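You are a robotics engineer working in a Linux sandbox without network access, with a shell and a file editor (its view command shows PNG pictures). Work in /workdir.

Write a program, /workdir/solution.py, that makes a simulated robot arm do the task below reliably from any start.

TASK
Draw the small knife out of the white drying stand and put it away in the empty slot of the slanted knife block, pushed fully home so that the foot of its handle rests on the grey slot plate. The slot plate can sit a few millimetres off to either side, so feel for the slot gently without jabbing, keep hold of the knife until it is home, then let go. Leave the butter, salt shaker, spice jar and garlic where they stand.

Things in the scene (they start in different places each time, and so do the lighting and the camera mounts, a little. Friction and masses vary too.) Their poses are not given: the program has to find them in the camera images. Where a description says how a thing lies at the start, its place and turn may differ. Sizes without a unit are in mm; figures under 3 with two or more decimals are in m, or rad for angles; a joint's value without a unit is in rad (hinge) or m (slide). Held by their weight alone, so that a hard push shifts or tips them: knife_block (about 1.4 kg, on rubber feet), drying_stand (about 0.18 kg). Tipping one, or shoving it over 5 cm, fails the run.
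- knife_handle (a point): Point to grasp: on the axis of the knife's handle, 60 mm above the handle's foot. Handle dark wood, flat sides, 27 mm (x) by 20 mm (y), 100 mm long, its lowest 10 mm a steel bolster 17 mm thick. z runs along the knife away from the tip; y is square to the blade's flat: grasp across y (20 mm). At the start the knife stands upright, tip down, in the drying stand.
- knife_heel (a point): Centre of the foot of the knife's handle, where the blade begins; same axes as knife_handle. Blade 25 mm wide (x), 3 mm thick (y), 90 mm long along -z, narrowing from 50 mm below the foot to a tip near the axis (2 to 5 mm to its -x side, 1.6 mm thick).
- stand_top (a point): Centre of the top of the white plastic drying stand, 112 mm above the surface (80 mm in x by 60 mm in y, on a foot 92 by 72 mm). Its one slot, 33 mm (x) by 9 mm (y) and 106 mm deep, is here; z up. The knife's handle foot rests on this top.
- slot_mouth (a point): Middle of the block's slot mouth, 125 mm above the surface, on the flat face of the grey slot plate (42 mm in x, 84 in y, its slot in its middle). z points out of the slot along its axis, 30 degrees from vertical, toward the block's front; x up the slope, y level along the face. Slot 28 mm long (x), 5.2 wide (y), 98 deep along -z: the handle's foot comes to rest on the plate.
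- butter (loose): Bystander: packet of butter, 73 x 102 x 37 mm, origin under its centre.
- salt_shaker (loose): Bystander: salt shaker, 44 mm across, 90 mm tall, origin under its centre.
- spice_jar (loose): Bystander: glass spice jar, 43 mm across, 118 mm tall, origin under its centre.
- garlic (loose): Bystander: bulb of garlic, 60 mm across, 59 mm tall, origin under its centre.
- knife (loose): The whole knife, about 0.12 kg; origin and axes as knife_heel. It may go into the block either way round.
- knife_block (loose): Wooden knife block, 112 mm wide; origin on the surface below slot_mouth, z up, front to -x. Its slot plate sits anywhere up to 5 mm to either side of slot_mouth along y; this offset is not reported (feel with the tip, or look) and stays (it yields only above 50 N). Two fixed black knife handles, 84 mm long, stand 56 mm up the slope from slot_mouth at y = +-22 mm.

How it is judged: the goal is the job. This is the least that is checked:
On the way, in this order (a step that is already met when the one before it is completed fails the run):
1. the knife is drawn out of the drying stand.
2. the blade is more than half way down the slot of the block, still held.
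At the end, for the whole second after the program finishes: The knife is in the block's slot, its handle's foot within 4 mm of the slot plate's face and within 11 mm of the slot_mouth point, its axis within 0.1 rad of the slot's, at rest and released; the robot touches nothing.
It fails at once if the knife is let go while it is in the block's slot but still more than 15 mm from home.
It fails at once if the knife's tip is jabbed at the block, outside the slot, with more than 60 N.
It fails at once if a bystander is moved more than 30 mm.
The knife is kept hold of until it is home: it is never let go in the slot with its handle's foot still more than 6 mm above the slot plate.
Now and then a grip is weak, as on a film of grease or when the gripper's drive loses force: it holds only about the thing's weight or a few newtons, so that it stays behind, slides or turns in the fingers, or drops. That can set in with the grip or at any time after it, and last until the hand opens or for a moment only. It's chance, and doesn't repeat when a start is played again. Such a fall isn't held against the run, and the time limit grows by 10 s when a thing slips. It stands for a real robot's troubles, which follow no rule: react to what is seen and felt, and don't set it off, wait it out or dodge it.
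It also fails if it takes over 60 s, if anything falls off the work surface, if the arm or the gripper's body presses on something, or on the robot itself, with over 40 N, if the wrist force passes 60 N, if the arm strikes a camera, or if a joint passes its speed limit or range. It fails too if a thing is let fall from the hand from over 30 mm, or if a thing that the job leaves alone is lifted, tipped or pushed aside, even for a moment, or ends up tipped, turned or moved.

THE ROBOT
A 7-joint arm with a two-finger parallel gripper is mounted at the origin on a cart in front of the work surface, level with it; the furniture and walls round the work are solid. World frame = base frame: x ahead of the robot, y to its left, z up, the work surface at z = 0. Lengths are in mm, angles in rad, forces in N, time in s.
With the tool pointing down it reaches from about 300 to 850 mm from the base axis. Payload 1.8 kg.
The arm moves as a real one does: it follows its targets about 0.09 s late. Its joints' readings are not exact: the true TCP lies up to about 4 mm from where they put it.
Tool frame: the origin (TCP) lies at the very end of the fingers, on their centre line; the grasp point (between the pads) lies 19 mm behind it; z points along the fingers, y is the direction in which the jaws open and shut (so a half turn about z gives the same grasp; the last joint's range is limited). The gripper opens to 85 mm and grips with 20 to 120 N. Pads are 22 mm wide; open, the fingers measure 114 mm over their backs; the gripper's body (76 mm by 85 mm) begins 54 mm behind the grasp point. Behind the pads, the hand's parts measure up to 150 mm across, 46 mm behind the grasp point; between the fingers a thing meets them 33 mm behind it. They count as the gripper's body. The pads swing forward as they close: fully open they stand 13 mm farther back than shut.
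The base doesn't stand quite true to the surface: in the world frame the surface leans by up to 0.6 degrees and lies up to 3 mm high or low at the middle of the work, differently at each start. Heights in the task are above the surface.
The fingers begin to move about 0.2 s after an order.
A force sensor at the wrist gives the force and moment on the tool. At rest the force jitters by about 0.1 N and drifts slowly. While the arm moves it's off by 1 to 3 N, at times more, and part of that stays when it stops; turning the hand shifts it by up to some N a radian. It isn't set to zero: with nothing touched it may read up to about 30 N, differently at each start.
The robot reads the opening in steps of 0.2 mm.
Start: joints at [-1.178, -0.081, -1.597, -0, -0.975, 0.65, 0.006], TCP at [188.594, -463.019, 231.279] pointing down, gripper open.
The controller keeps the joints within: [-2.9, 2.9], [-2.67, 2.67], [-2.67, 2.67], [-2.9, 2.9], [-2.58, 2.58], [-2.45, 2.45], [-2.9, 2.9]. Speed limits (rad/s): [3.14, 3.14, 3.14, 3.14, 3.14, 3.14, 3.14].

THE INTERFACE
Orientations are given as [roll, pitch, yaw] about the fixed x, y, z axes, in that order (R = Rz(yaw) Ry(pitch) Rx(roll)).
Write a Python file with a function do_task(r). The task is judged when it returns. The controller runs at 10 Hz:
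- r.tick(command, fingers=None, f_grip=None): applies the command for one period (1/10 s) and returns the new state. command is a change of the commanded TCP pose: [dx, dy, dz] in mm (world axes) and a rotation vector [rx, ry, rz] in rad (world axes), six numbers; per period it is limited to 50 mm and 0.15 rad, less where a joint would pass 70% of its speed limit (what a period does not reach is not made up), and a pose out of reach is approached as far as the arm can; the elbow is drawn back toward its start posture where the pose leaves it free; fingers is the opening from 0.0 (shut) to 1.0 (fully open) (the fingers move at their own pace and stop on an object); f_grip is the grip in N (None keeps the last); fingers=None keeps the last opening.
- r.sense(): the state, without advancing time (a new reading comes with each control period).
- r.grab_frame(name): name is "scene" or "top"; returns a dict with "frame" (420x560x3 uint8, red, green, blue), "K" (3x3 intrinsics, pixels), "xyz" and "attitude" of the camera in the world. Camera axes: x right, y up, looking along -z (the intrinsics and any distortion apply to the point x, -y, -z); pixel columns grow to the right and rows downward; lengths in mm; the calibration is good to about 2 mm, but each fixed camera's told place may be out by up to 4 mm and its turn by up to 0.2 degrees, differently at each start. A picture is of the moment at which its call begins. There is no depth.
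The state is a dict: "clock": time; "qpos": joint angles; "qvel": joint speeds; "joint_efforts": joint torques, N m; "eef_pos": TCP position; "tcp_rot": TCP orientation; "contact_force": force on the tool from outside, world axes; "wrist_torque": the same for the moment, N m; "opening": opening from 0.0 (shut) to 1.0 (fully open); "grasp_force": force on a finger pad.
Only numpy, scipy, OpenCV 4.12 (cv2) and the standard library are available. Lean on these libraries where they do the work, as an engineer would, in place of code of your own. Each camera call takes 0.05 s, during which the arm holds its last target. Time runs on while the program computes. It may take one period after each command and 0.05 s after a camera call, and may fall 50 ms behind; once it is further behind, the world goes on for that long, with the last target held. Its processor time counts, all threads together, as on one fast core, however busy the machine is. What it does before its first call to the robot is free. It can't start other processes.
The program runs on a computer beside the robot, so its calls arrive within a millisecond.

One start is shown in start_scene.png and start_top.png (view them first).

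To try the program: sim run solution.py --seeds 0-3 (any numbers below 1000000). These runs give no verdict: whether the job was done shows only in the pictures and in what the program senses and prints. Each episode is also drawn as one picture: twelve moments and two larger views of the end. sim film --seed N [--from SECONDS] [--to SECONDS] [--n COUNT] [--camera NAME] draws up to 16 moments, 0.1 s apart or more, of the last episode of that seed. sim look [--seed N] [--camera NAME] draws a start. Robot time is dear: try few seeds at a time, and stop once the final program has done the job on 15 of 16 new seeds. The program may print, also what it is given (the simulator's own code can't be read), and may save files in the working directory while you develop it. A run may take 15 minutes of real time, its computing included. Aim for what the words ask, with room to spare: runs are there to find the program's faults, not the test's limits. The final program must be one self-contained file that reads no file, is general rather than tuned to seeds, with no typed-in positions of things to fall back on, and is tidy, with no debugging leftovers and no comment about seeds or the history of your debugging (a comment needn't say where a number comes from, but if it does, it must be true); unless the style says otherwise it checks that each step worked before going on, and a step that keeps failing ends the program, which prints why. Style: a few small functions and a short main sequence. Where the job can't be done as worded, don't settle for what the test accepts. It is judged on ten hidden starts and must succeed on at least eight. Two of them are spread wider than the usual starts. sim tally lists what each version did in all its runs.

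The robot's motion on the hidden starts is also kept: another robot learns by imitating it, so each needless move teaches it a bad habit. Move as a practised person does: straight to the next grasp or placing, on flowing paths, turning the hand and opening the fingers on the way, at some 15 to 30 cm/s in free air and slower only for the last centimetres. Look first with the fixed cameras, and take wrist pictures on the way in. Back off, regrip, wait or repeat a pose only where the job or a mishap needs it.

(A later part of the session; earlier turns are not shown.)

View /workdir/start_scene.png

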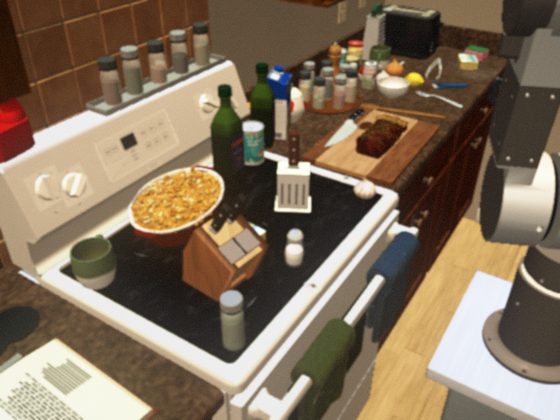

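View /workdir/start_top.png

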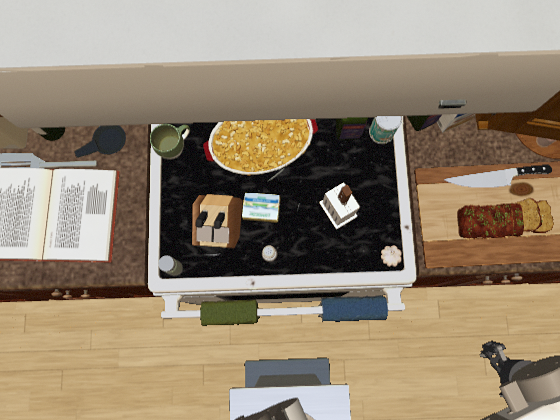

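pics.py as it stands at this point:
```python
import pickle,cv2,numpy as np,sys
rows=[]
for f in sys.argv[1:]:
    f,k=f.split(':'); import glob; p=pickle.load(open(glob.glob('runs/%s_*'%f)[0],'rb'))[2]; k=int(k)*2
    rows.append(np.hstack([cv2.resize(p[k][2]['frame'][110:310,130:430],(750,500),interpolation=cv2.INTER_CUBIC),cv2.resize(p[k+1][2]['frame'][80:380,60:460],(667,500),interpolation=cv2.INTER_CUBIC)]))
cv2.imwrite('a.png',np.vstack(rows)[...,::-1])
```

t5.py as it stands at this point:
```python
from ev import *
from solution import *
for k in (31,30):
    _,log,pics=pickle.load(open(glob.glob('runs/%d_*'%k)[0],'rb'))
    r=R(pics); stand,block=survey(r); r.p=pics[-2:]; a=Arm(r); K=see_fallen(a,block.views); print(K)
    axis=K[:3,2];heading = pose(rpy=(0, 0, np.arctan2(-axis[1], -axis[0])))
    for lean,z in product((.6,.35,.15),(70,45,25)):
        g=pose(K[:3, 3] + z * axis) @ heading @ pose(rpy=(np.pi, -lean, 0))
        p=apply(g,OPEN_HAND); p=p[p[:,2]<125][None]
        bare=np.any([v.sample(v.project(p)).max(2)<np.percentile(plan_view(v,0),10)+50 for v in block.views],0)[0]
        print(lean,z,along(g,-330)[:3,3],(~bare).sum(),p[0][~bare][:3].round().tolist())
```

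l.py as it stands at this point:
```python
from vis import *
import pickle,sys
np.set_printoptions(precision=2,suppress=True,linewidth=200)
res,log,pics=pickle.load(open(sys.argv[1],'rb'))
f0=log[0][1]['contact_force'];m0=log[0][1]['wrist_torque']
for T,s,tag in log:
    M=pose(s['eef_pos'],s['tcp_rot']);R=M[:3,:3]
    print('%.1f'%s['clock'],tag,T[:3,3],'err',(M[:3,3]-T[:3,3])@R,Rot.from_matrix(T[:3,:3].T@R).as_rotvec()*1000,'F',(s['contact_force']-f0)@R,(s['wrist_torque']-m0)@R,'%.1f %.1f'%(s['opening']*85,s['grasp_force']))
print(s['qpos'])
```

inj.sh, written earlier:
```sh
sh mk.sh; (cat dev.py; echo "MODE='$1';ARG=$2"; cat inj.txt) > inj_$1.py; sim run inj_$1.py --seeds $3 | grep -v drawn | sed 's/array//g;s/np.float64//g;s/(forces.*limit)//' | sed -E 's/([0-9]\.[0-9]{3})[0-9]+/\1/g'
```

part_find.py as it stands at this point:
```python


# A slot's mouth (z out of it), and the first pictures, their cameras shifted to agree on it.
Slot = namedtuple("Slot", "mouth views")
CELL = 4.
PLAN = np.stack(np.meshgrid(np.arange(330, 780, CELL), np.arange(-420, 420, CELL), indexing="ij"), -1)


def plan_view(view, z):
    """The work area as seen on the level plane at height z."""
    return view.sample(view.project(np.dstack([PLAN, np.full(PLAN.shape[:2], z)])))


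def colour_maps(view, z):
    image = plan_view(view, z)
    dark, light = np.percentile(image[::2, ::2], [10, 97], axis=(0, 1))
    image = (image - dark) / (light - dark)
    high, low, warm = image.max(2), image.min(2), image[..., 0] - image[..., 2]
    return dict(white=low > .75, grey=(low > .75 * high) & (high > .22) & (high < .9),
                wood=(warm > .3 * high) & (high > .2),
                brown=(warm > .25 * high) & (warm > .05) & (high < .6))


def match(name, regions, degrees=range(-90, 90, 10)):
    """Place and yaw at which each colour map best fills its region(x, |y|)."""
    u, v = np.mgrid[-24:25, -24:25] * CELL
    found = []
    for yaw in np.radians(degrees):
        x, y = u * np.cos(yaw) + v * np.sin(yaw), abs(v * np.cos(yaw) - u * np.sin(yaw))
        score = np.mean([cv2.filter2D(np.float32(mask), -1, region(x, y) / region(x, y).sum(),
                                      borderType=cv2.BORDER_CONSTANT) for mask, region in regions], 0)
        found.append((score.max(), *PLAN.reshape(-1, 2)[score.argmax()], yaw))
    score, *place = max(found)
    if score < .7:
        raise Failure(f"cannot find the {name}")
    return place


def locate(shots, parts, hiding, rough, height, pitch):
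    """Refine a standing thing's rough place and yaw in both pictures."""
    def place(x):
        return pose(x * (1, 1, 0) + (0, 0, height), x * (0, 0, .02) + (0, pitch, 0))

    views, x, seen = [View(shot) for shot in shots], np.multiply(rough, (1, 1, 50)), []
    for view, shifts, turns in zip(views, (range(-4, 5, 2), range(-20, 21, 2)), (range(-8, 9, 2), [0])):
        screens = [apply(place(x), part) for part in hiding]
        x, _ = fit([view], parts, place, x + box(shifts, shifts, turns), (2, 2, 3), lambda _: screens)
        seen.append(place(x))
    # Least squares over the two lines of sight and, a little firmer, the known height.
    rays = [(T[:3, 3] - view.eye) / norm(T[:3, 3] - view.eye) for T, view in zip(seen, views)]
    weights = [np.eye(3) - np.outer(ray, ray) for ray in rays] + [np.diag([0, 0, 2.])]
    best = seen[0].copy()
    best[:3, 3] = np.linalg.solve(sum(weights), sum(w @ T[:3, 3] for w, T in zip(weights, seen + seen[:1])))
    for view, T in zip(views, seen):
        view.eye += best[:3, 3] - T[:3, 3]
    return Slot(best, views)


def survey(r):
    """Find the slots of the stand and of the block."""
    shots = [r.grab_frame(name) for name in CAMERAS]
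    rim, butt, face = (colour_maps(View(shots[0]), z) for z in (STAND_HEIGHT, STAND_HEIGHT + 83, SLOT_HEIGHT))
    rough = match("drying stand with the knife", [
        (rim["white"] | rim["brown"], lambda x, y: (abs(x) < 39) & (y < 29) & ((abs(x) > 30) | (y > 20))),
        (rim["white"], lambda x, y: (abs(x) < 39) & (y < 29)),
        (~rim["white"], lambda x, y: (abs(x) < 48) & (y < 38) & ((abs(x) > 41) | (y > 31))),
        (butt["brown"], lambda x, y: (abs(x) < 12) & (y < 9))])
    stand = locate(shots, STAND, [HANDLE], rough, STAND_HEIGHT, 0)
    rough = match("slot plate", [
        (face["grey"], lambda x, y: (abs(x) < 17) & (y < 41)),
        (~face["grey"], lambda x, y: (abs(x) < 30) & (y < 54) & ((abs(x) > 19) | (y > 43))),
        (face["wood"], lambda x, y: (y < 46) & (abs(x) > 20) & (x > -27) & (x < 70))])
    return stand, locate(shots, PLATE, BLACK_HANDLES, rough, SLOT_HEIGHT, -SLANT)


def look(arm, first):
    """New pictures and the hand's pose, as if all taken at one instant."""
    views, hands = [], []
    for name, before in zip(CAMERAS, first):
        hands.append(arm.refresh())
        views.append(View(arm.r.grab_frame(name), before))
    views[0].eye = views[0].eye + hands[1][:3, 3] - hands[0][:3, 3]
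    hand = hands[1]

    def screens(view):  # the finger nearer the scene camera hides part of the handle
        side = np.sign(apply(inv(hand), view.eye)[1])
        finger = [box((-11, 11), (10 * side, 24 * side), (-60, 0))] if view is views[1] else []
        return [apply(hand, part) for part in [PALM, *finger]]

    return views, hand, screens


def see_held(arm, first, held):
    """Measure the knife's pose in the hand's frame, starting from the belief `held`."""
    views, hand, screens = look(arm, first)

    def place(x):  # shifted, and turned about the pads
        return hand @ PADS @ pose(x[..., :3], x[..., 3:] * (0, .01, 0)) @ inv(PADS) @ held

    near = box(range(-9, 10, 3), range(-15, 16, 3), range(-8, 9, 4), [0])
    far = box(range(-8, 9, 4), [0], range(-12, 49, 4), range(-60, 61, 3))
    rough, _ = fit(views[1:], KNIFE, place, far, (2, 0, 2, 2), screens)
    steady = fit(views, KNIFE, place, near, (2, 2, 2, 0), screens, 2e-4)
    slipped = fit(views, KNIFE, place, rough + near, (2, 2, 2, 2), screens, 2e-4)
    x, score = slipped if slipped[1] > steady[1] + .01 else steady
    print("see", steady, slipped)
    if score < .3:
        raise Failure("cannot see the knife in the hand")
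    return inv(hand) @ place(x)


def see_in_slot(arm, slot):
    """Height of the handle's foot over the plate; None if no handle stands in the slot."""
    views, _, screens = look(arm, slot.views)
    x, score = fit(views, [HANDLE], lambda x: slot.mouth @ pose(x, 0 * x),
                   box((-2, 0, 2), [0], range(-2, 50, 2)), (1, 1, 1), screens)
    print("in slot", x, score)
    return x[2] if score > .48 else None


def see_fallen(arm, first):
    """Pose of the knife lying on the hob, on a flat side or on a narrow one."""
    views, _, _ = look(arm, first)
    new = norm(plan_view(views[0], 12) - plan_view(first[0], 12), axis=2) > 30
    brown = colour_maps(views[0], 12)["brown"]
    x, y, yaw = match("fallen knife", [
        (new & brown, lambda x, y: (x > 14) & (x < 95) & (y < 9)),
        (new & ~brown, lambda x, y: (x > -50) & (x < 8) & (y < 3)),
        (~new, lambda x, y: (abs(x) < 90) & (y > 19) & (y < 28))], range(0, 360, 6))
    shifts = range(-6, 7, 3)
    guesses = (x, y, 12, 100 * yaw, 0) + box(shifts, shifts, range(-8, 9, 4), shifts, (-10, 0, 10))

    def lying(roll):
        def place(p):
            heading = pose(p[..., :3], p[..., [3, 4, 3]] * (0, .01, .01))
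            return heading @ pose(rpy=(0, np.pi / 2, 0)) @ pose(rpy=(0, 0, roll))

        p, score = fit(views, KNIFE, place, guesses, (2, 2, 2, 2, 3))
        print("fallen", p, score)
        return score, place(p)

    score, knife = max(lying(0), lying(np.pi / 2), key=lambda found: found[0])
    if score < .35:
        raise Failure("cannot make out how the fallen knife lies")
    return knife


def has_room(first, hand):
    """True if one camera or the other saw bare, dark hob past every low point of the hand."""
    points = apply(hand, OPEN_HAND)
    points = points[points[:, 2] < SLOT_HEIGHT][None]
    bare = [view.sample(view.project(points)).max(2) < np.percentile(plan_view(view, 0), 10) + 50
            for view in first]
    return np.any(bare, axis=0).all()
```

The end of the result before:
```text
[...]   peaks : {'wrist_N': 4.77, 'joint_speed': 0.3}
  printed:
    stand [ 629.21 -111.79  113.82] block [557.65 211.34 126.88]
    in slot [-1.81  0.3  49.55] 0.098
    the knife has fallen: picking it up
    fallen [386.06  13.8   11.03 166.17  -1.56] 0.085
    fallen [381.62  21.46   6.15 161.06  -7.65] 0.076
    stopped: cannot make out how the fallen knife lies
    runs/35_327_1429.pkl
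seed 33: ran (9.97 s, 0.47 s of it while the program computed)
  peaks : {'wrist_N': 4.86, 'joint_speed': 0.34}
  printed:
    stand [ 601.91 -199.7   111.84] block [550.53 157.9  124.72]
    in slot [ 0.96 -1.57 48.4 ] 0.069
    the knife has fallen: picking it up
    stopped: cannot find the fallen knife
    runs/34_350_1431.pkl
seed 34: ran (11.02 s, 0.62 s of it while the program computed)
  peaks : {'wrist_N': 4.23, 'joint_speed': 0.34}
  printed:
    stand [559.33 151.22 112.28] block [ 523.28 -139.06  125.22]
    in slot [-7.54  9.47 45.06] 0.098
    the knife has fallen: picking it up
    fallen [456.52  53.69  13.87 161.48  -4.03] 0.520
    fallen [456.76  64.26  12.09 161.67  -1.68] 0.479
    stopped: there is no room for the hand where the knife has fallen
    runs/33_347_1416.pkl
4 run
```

```bash
cd /workdir; python3 pics.py 32:-1 35:-1 34:-1 33:-1; sed -i 's/(31,30)/(32,33)/' t5.py; python3 t5.py
```

View /workdir/a.png

```text
fallen [508.83 -64.53   2.87 318.86 -12.11] 0.609549343585968
fallen [507.82 -57.45   8.42 326.63  -6.68] 0.7900023460388184
[[  0.12   0.07  -0.99 507.82]
 [ -0.99   0.01  -0.12 -57.45]
 [ -0.     1.     0.07   8.42]
 [  0.     0.     0.     1.  ]]
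0.6 70 [253.63 -89.3  285.46] 37 [[400.0, -31.0, 38.0], [411.0, -29.0, 22.0], [422.0, -28.0, 5.0]]
0.6 45 [278.38 -86.2  283.79] 21 [[424.0, -28.0, 37.0], [436.0, -26.0, 20.0], [447.0, -25.0, 4.0]]
0.6 25 [298.18 -83.72 282.45] 10 [[415.0, -1.0, 60.0], [426.0, 1.0, 43.0], [417.0, -23.0, 60.0]]
0.35 70 [326.24 -80.2  323.09] 25 [[407.0, -30.0, 46.0], [414.0, -29.0, 27.0], [420.0, -28.0, 8.0]]
0.35 45 [350.99 -77.1  321.42] 11 [[438.0, -26.0, 25.0], [445.0, -25.0, 7.0], [447.0, -43.0, 7.0]]
0.35 25 [370.79 -74.62 320.08] 2 [[476.0, 7.0, 69.0], [413.0, -24.0, 66.0]]
0.15 70 [389.58 -72.26 339.39] 19 [[414.0, -29.0, 51.0], [417.0, -29.0, 31.0], [420.0, -28.0, 11.0]]
0.15 45 [414.33 -69.16 337.72] 4 [[445.0, -25.0, 9.0], [447.0, -43.0, 9.0], [468.0, 6.0, 69.0]]
0.15 25 [434.13 -66.68 336.38] 3 [[466.0, 6.0, 64.0], [485.0, 8.0, 88.0], [488.0, 9.0, 68.0]]
fallen [456.5   54.23  13.83 161.57  -4.26] 0.5207369327545166
fallen [456.97  64.34  11.75 162.02  -1.93] 0.481145977973938
[[ -0.    -1.    -0.04 456.5 ]
 [  0.04  -0.04   1.    54.23]
 [ -1.     0.     0.04  13.83]
 [  0.     0.     0.     1.  ]]
0.6 70 [444.99 310.24 289.18] 24 [[430.0, 146.0, 25.0], [431.0, 135.0, 9.0], [412.0, 156.0, 42.0]]
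0.6 45 [446.11 285.28 288.11] 26 [[431.0, 121.0, 24.0], [432.0, 110.0, 8.0], [413.0, 131.0, 41.0]]
0.6 25 [447.01 265.32 287.26] 25 [[432.0, 101.0, 23.0], [433.0, 90.0, 7.0], [414.0, 111.0, 40.0]]
0.35 70 [448.27 237.13 326.81] 21 [[430.0, 143.0, 31.0], [431.0, 136.0, 12.0], [412.0, 149.0, 50.0]]
0.35 45 [449.39 212.18 325.74] 22 [[432.0, 118.0, 30.0], [432.0, 111.0, 11.0], [413.0, 124.0, 49.0]]
0.35 25 [450.29 192.22 324.89] 20 [[432.0, 98.0, 29.0], [433.0, 91.0, 10.0], [414.0, 104.0, 48.0]]
0.15 70 [451.14 173.36 343.11] 21 [[431.0, 140.0, 34.0], [431.0, 137.0, 15.0], [413.0, 142.0, 54.0]]
0.15 45 [452.26 148.4  342.04] 21 [[432.0, 115.0, 33.0], [432.0, 112.0, 14.0], [414.0, 117.0, 53.0]]
0.15 25 [453.16 128.44 341.19] 19 [[433.0, 95.0, 33.0], [433.0, 92.0, 13.0], [415.0, 97.0, 52.0]]
```

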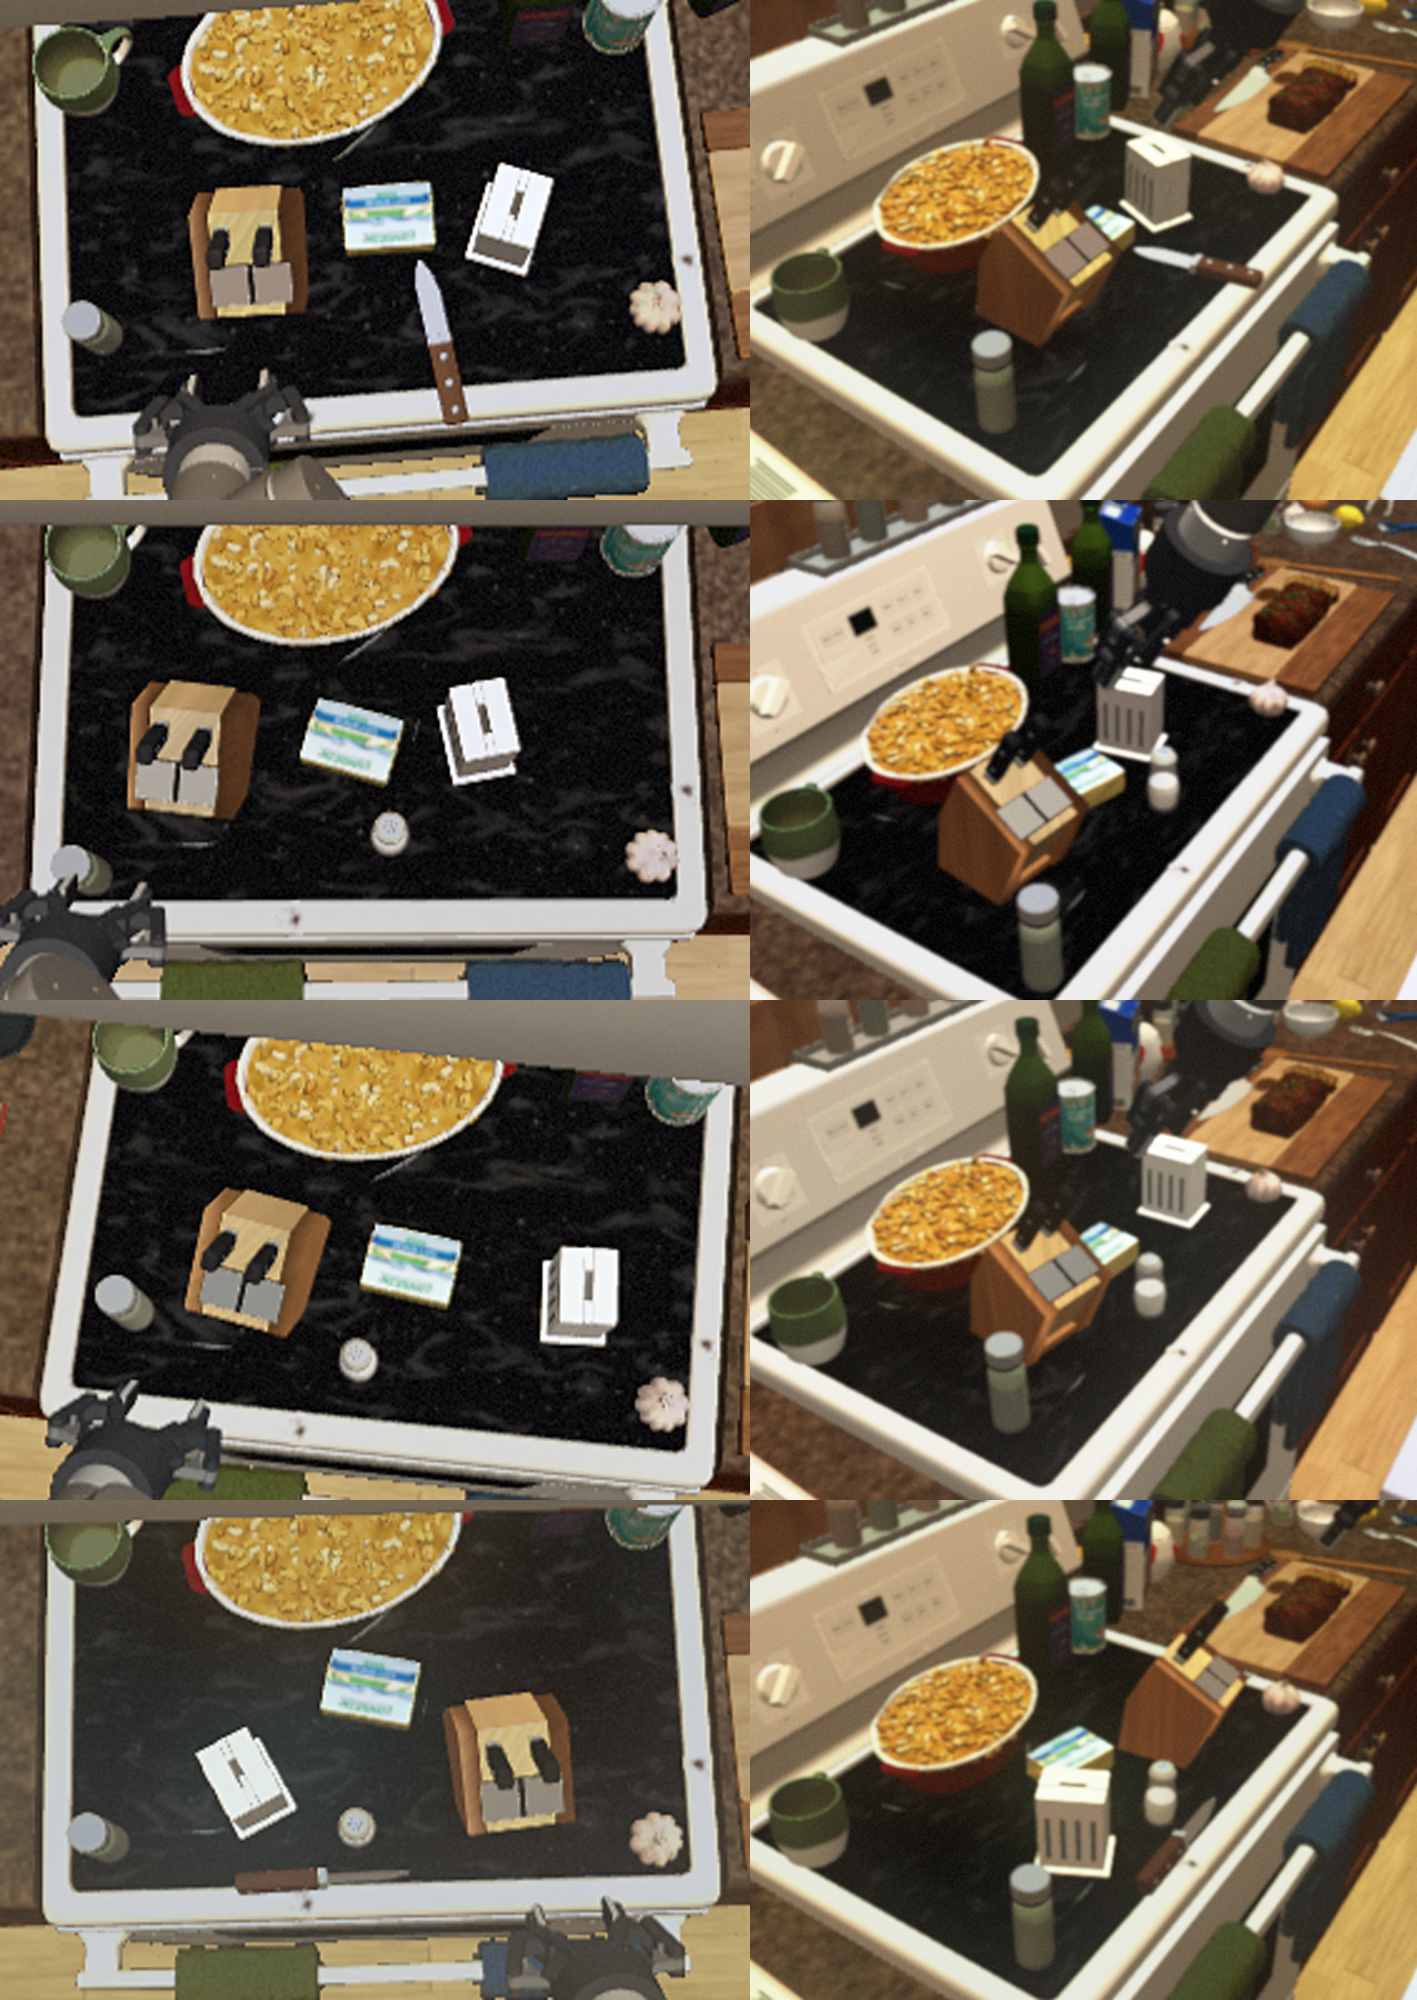

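```bash
cd /workdir; python3 - <<'E'
s=open('part_find.py').read()
s=s.replace("points = points[points[:, 2] < SLOT_HEIGHT][None]","points = points[(points[:, 2] < SLOT_HEIGHT) & (points[:, 0] > HOB_FRONT)][None]")
s=s.replace("CELL = 4.\n","HOB_FRONT = 450  # nothing stands on the stove's rim in front of this x\nCELL = 4.\n")
s=s.replace("    bare = [view.sample","    if not points.size:\n        return True\n    bare = [view.sample")
open('part_find.py','w').write(s)
E
sh inj.sh drop 15 31,34 2>&1 || true
```

```text
seed 31: ran (40.51 s, 0.81 s of it while the program computed)
  peaks : {'wrist_N': 20.3, 'joint_speed': 0.4}
  printed:
    stand [ 628.4  -149.27  112.01] block [558.79 135.73 125.21]
    the knife slipped in the stand: gripping it again
    in slot [-0.94 -0.08 36.  ] 0.088
    the knife has fallen: picking it up
    fallen [508.92  51.8   16.19 257.07   0.85] 0.484
    fallen [506.37  47.26   9.   248.89  -5.86] 0.747
    see (([-5.55,  1.09, -4.28,  0.  ]), (0.500)) (([-6.18, -0.76, -4.15,  1.81]), (0.508))
    push [-0.02  1.38 -0.33] 2.721
    see (([ 2.09, -1.69,  0.39,  0.  ]), (0.612)) (([ 1.66, -1.96, -0.61,  0.08]), (0.615))
    push [-1.03 -0.01  2.77] 1.249
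    in slot [-0.43  0.42  2.18] 0.714
    in slot [-4.45  0.4   9.  ] 0.649
    the released knife is not seen to be home
    runs/37_295_1429.pkl
seed 34: ran (10.88 s, 0.48 s of it while the program computed)
  peaks : {'wrist_N': 4.23, 'joint_speed': 0.34}
  printed:
    stand [559.33 151.22 112.28] block [ 523.28 -139.06  125.22]
    in slot [-5.96  7.08 46.3 ] 0.091
    the knife has fallen: picking it up
    stopped: cannot find the fallen knife
    runs/36_347_1416.pkl
2 run
```

```bash
cd /workdir; ls pics | tail -5; ls -t pics | head -3; python3 pics.py 37:-2 37:-1; python3 l.py runs/37_* | awk '{print $1,$2}' | uniq -f1;  python3 l.py runs/37_* | tail -22 | cut -c1-200
```

View /workdir/a.png

```bash
cd /workdir; sim film --seed 31 --from 11 --to 34 --n 16
```

```text
look_1.png
part_0_20.png
part_1_20.png
part_2_27.png
part_3_28.png
film_60_34.png
film_60_31.png
film_58_34.png
0.4 put_away/fetch_from_stand/reach/glide
3.8 put_away/fetch_from_stand/fingers
4.3 put_away/fetch_from_stand/carry/glide
4.5 put_away/fetch_from_stand/lower/glide
4.9 put_away/fetch_from_stand/fingers
6.0 put_away/fetch_from_stand/carry/glide
7.7 put_away/seat_again/fingers
8.5 put_away/return_fallen/reach/glide
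10.4 put_away/return_fallen/glide
13.1 put_away/return_fallen/lower/glide
15.0 put_away/return_fallen/glide
15.3 put_away/return_fallen/fingers
15.7 put_away/return_fallen/stand_up/glide
20.2 put_away/return_fallen/stand_up/insert/glide
21.0 put_away/return_fallen/stand_up/insert/push
25.4 put_away/return_fallen/stand_up/fingers
25.9 put_away/fetch_from_stand/reach/glide
29.2 put_away/fetch_from_stand/fingers
29.7 put_away/fetch_from_stand/carry/glide
32.9 put_away/insert/glide
33.6 put_away/insert/push
37.9 fingers
38.4 glide
[ 0.61
37.0 put_away/insert/push [528.25 134.1  180.56] err [-0.22  0.24  0.73] [-0.13 -0.83 -0.58] F [-1.13  0.01  0.51] [-0.1  -0.76  0.04] 19.0 78.3
37.1 put_away/insert/push [528.77 134.1  179.66] err [-0.26  0.25  1.08] [-0.14 -0.8  -0.5 ] F [-1.12 -0.14  0.78] [-0.11 -0.78  0.04] 19.0 78.3
37.2 put_away/insert/push [529.27 134.1  178.8 ] err [-0.21  0.23  1.03] [-0.11 -0.73 -0.42] F [-1.45 -0.3   0.5 ] [-0.1  -0.82  0.05] 19.0 78.3
37.3 put_away/insert/push [529.77 134.1  177.93] err [-0.18  0.21  1.  ] [-0.04 -0.64 -0.41] F [-1.3  -0.13  0.46] [-0.1  -0.82  0.05] 19.0 78.3
37.4 put_away/insert/push [530.27 134.1  177.06] err [-0.18  0.2   1.01] [-0.01 -0.62 -0.43] F [-1.01  0.16  0.37] [-0.1  -0.81  0.05] 19.0 78.3
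37.5 put_away/insert/push [530.77 134.1  176.2 ] err [0.48 0.08 0.59] [ 0.09  0.13 -0.34] F [-0.98  0.24 -7.41] [-0.22 -0.85  0.04] 19.0 79.2
37.6 put_away/insert/push [530.73 134.1  176.09] err [0.78 0.09 0.66] [-0.34 -0.14  0.04] F [ -2.62   0.3  -17.63] [-0.18 -1.27  0.03] 19.0 80.5
37.7 put_away/insert/push [529.41 134.1  176.49] err [1.54 0.09 1.82] [-0.37 -0.09  0.38] F [ -2.92   0.22 -18.15] [-0.17 -1.28  0.03] 19.0 80.6
37.9 fingers [529.41 134.1  176.49] err [1.5  0.12 1.84] [-0.25  0.36  0.7 ] F [ -2.21   0.11 -20.71] [-0.12 -1.19  0.03] 19.0 81.0
38.0 fingers [529.41 134.1  176.49] err [1.5  0.12 1.84] [-0.25  0.35  0.71] F [ -2.06  -0.08 -20.82] [-0.12 -1.19  0.03] 19.0 81.0
38.1 fingers [529.41 134.1  176.49] err [-1.04  0.9   3.34] [-1.26 -2.05 -0.54] F [-1.18  0.64 -0.57] [-0.16 -0.71  0.04] 32.3 0.0
38.2 fingers [529.41 134.1  176.49] err [-0.43  0.63  3.22] [-0.5  -0.73 -0.56] F [-0.21 -0.01 -0.87] [-0.12 -0.61  0.05] 39.0 0.0
38.3 fingers [529.41 134.1  176.49] err [-0.15  0.62  2.93] [-0.16 -0.01 -0.2 ] F [-0.43 -0.07 -0.47] [-0.11 -0.62  0.05] 39.0 0.0
38.4 glide [528.   134.1  178.16] err [0.84 0.44 4.33] [0.8  2.05 0.59] F [-0.38  0.18 -0.36] [-0.11 -0.62  0.04] 39.0 0.0
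38.5 glide [523.76 134.11 183.17] err [1.34 0.66 7.71] [0.34 3.11 0.99] F [ 0.22 -0.18 -0.45] [-0.09 -0.6   0.05] 39.0 0.0
38.6 glide [516.71 134.13 191.53] err [ 0.69  1.82 11.02] [-2.79  1.6  -0.64] F [-0.87  0.71 -0.51] [-0.13 -0.61  0.05] 39.0 0.0
38.7 glide [506.83 134.15 203.22] err [ 0.91  1.2  14.06] [-1.66  2.1  -0.29] F [-0.1  -0.17  0.23] [-0.11 -0.6   0.05] 39.0 0.0
38.8 glide [496.94 134.17 214.92] err [ 1.74  0.84 13.63] [-0.73  3.77  0.19] F [-0.16  0.66 -0.49] [-0.11 -0.6   0.04] 39.0 0.0
38.9 glide [489.89 134.19 223.28] err [2.18 0.49 9.81] [0.57 5.42 0.31] F [ 0.51 -0.15 -2.17] [-0.1  -0.61  0.04] 39.0 0.0
39.0 glide [485.65 134.2  228.29] err [0.88 0.63 6.62] [ 0.35  3.82 -0.8 ] F [-0.11 -0.04 -1.08] [-0.11 -0.63  0.03] 39.0 0.0
39.1 glide [484.24 134.2  229.96] err [-1.12  0.75  4.02] [-0.47  0.28 -2.14] F [-0.8  -0.12 -1.05] [-0.1  -0.63  0.04] 39.0 0.0
[ 0.61 -0.78 -2.32 -0.44 -0.94  0.1   0.73]
```

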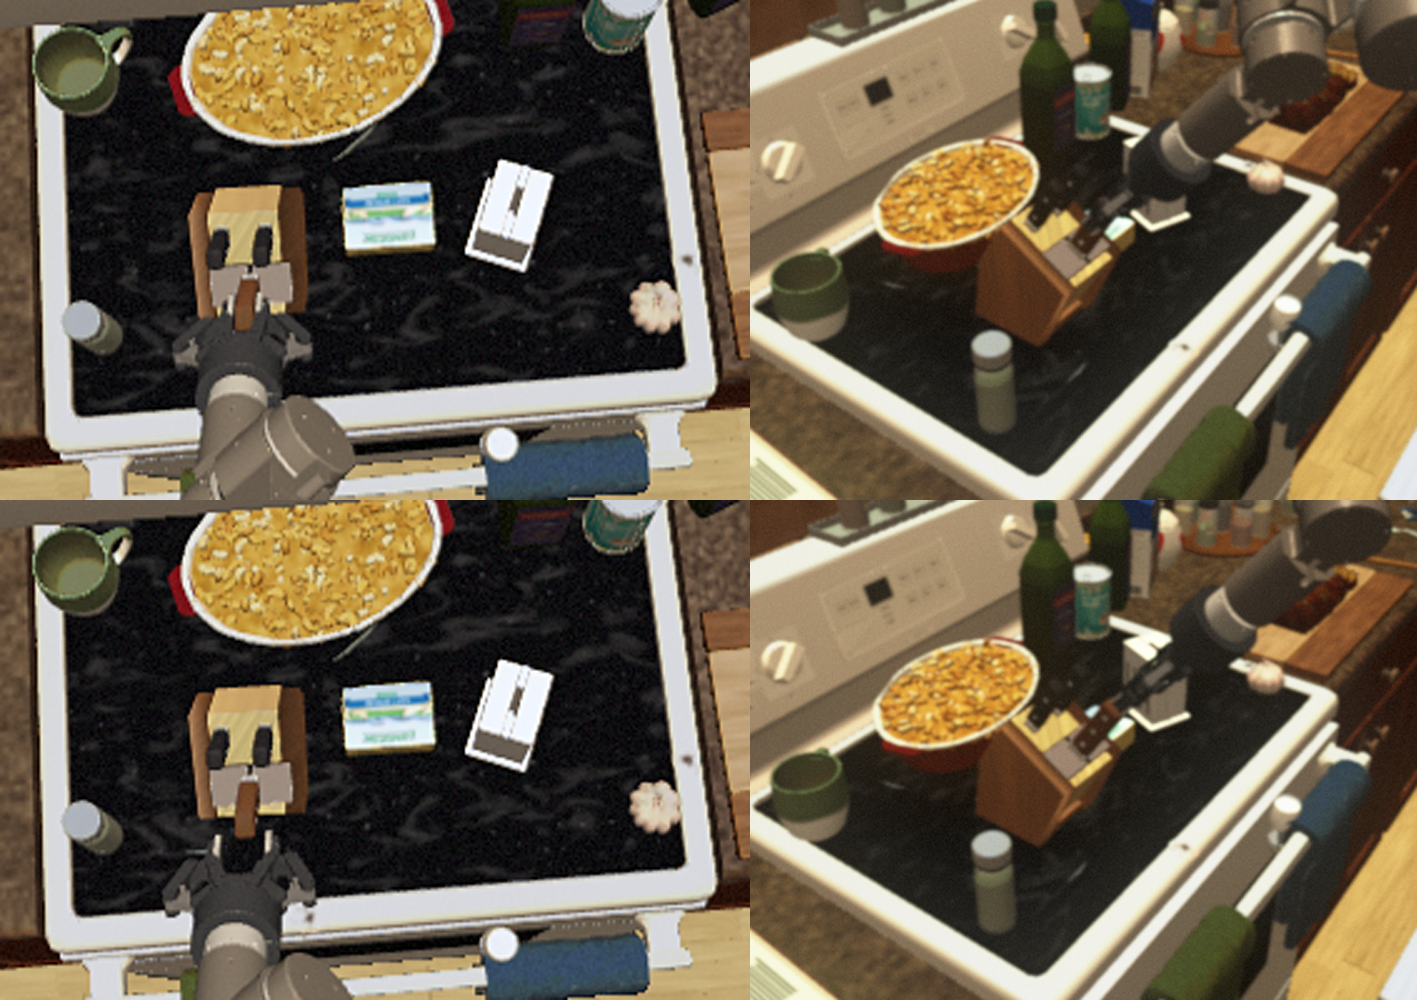

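```text
picture: /workdir/pics/part_4_31.png
```

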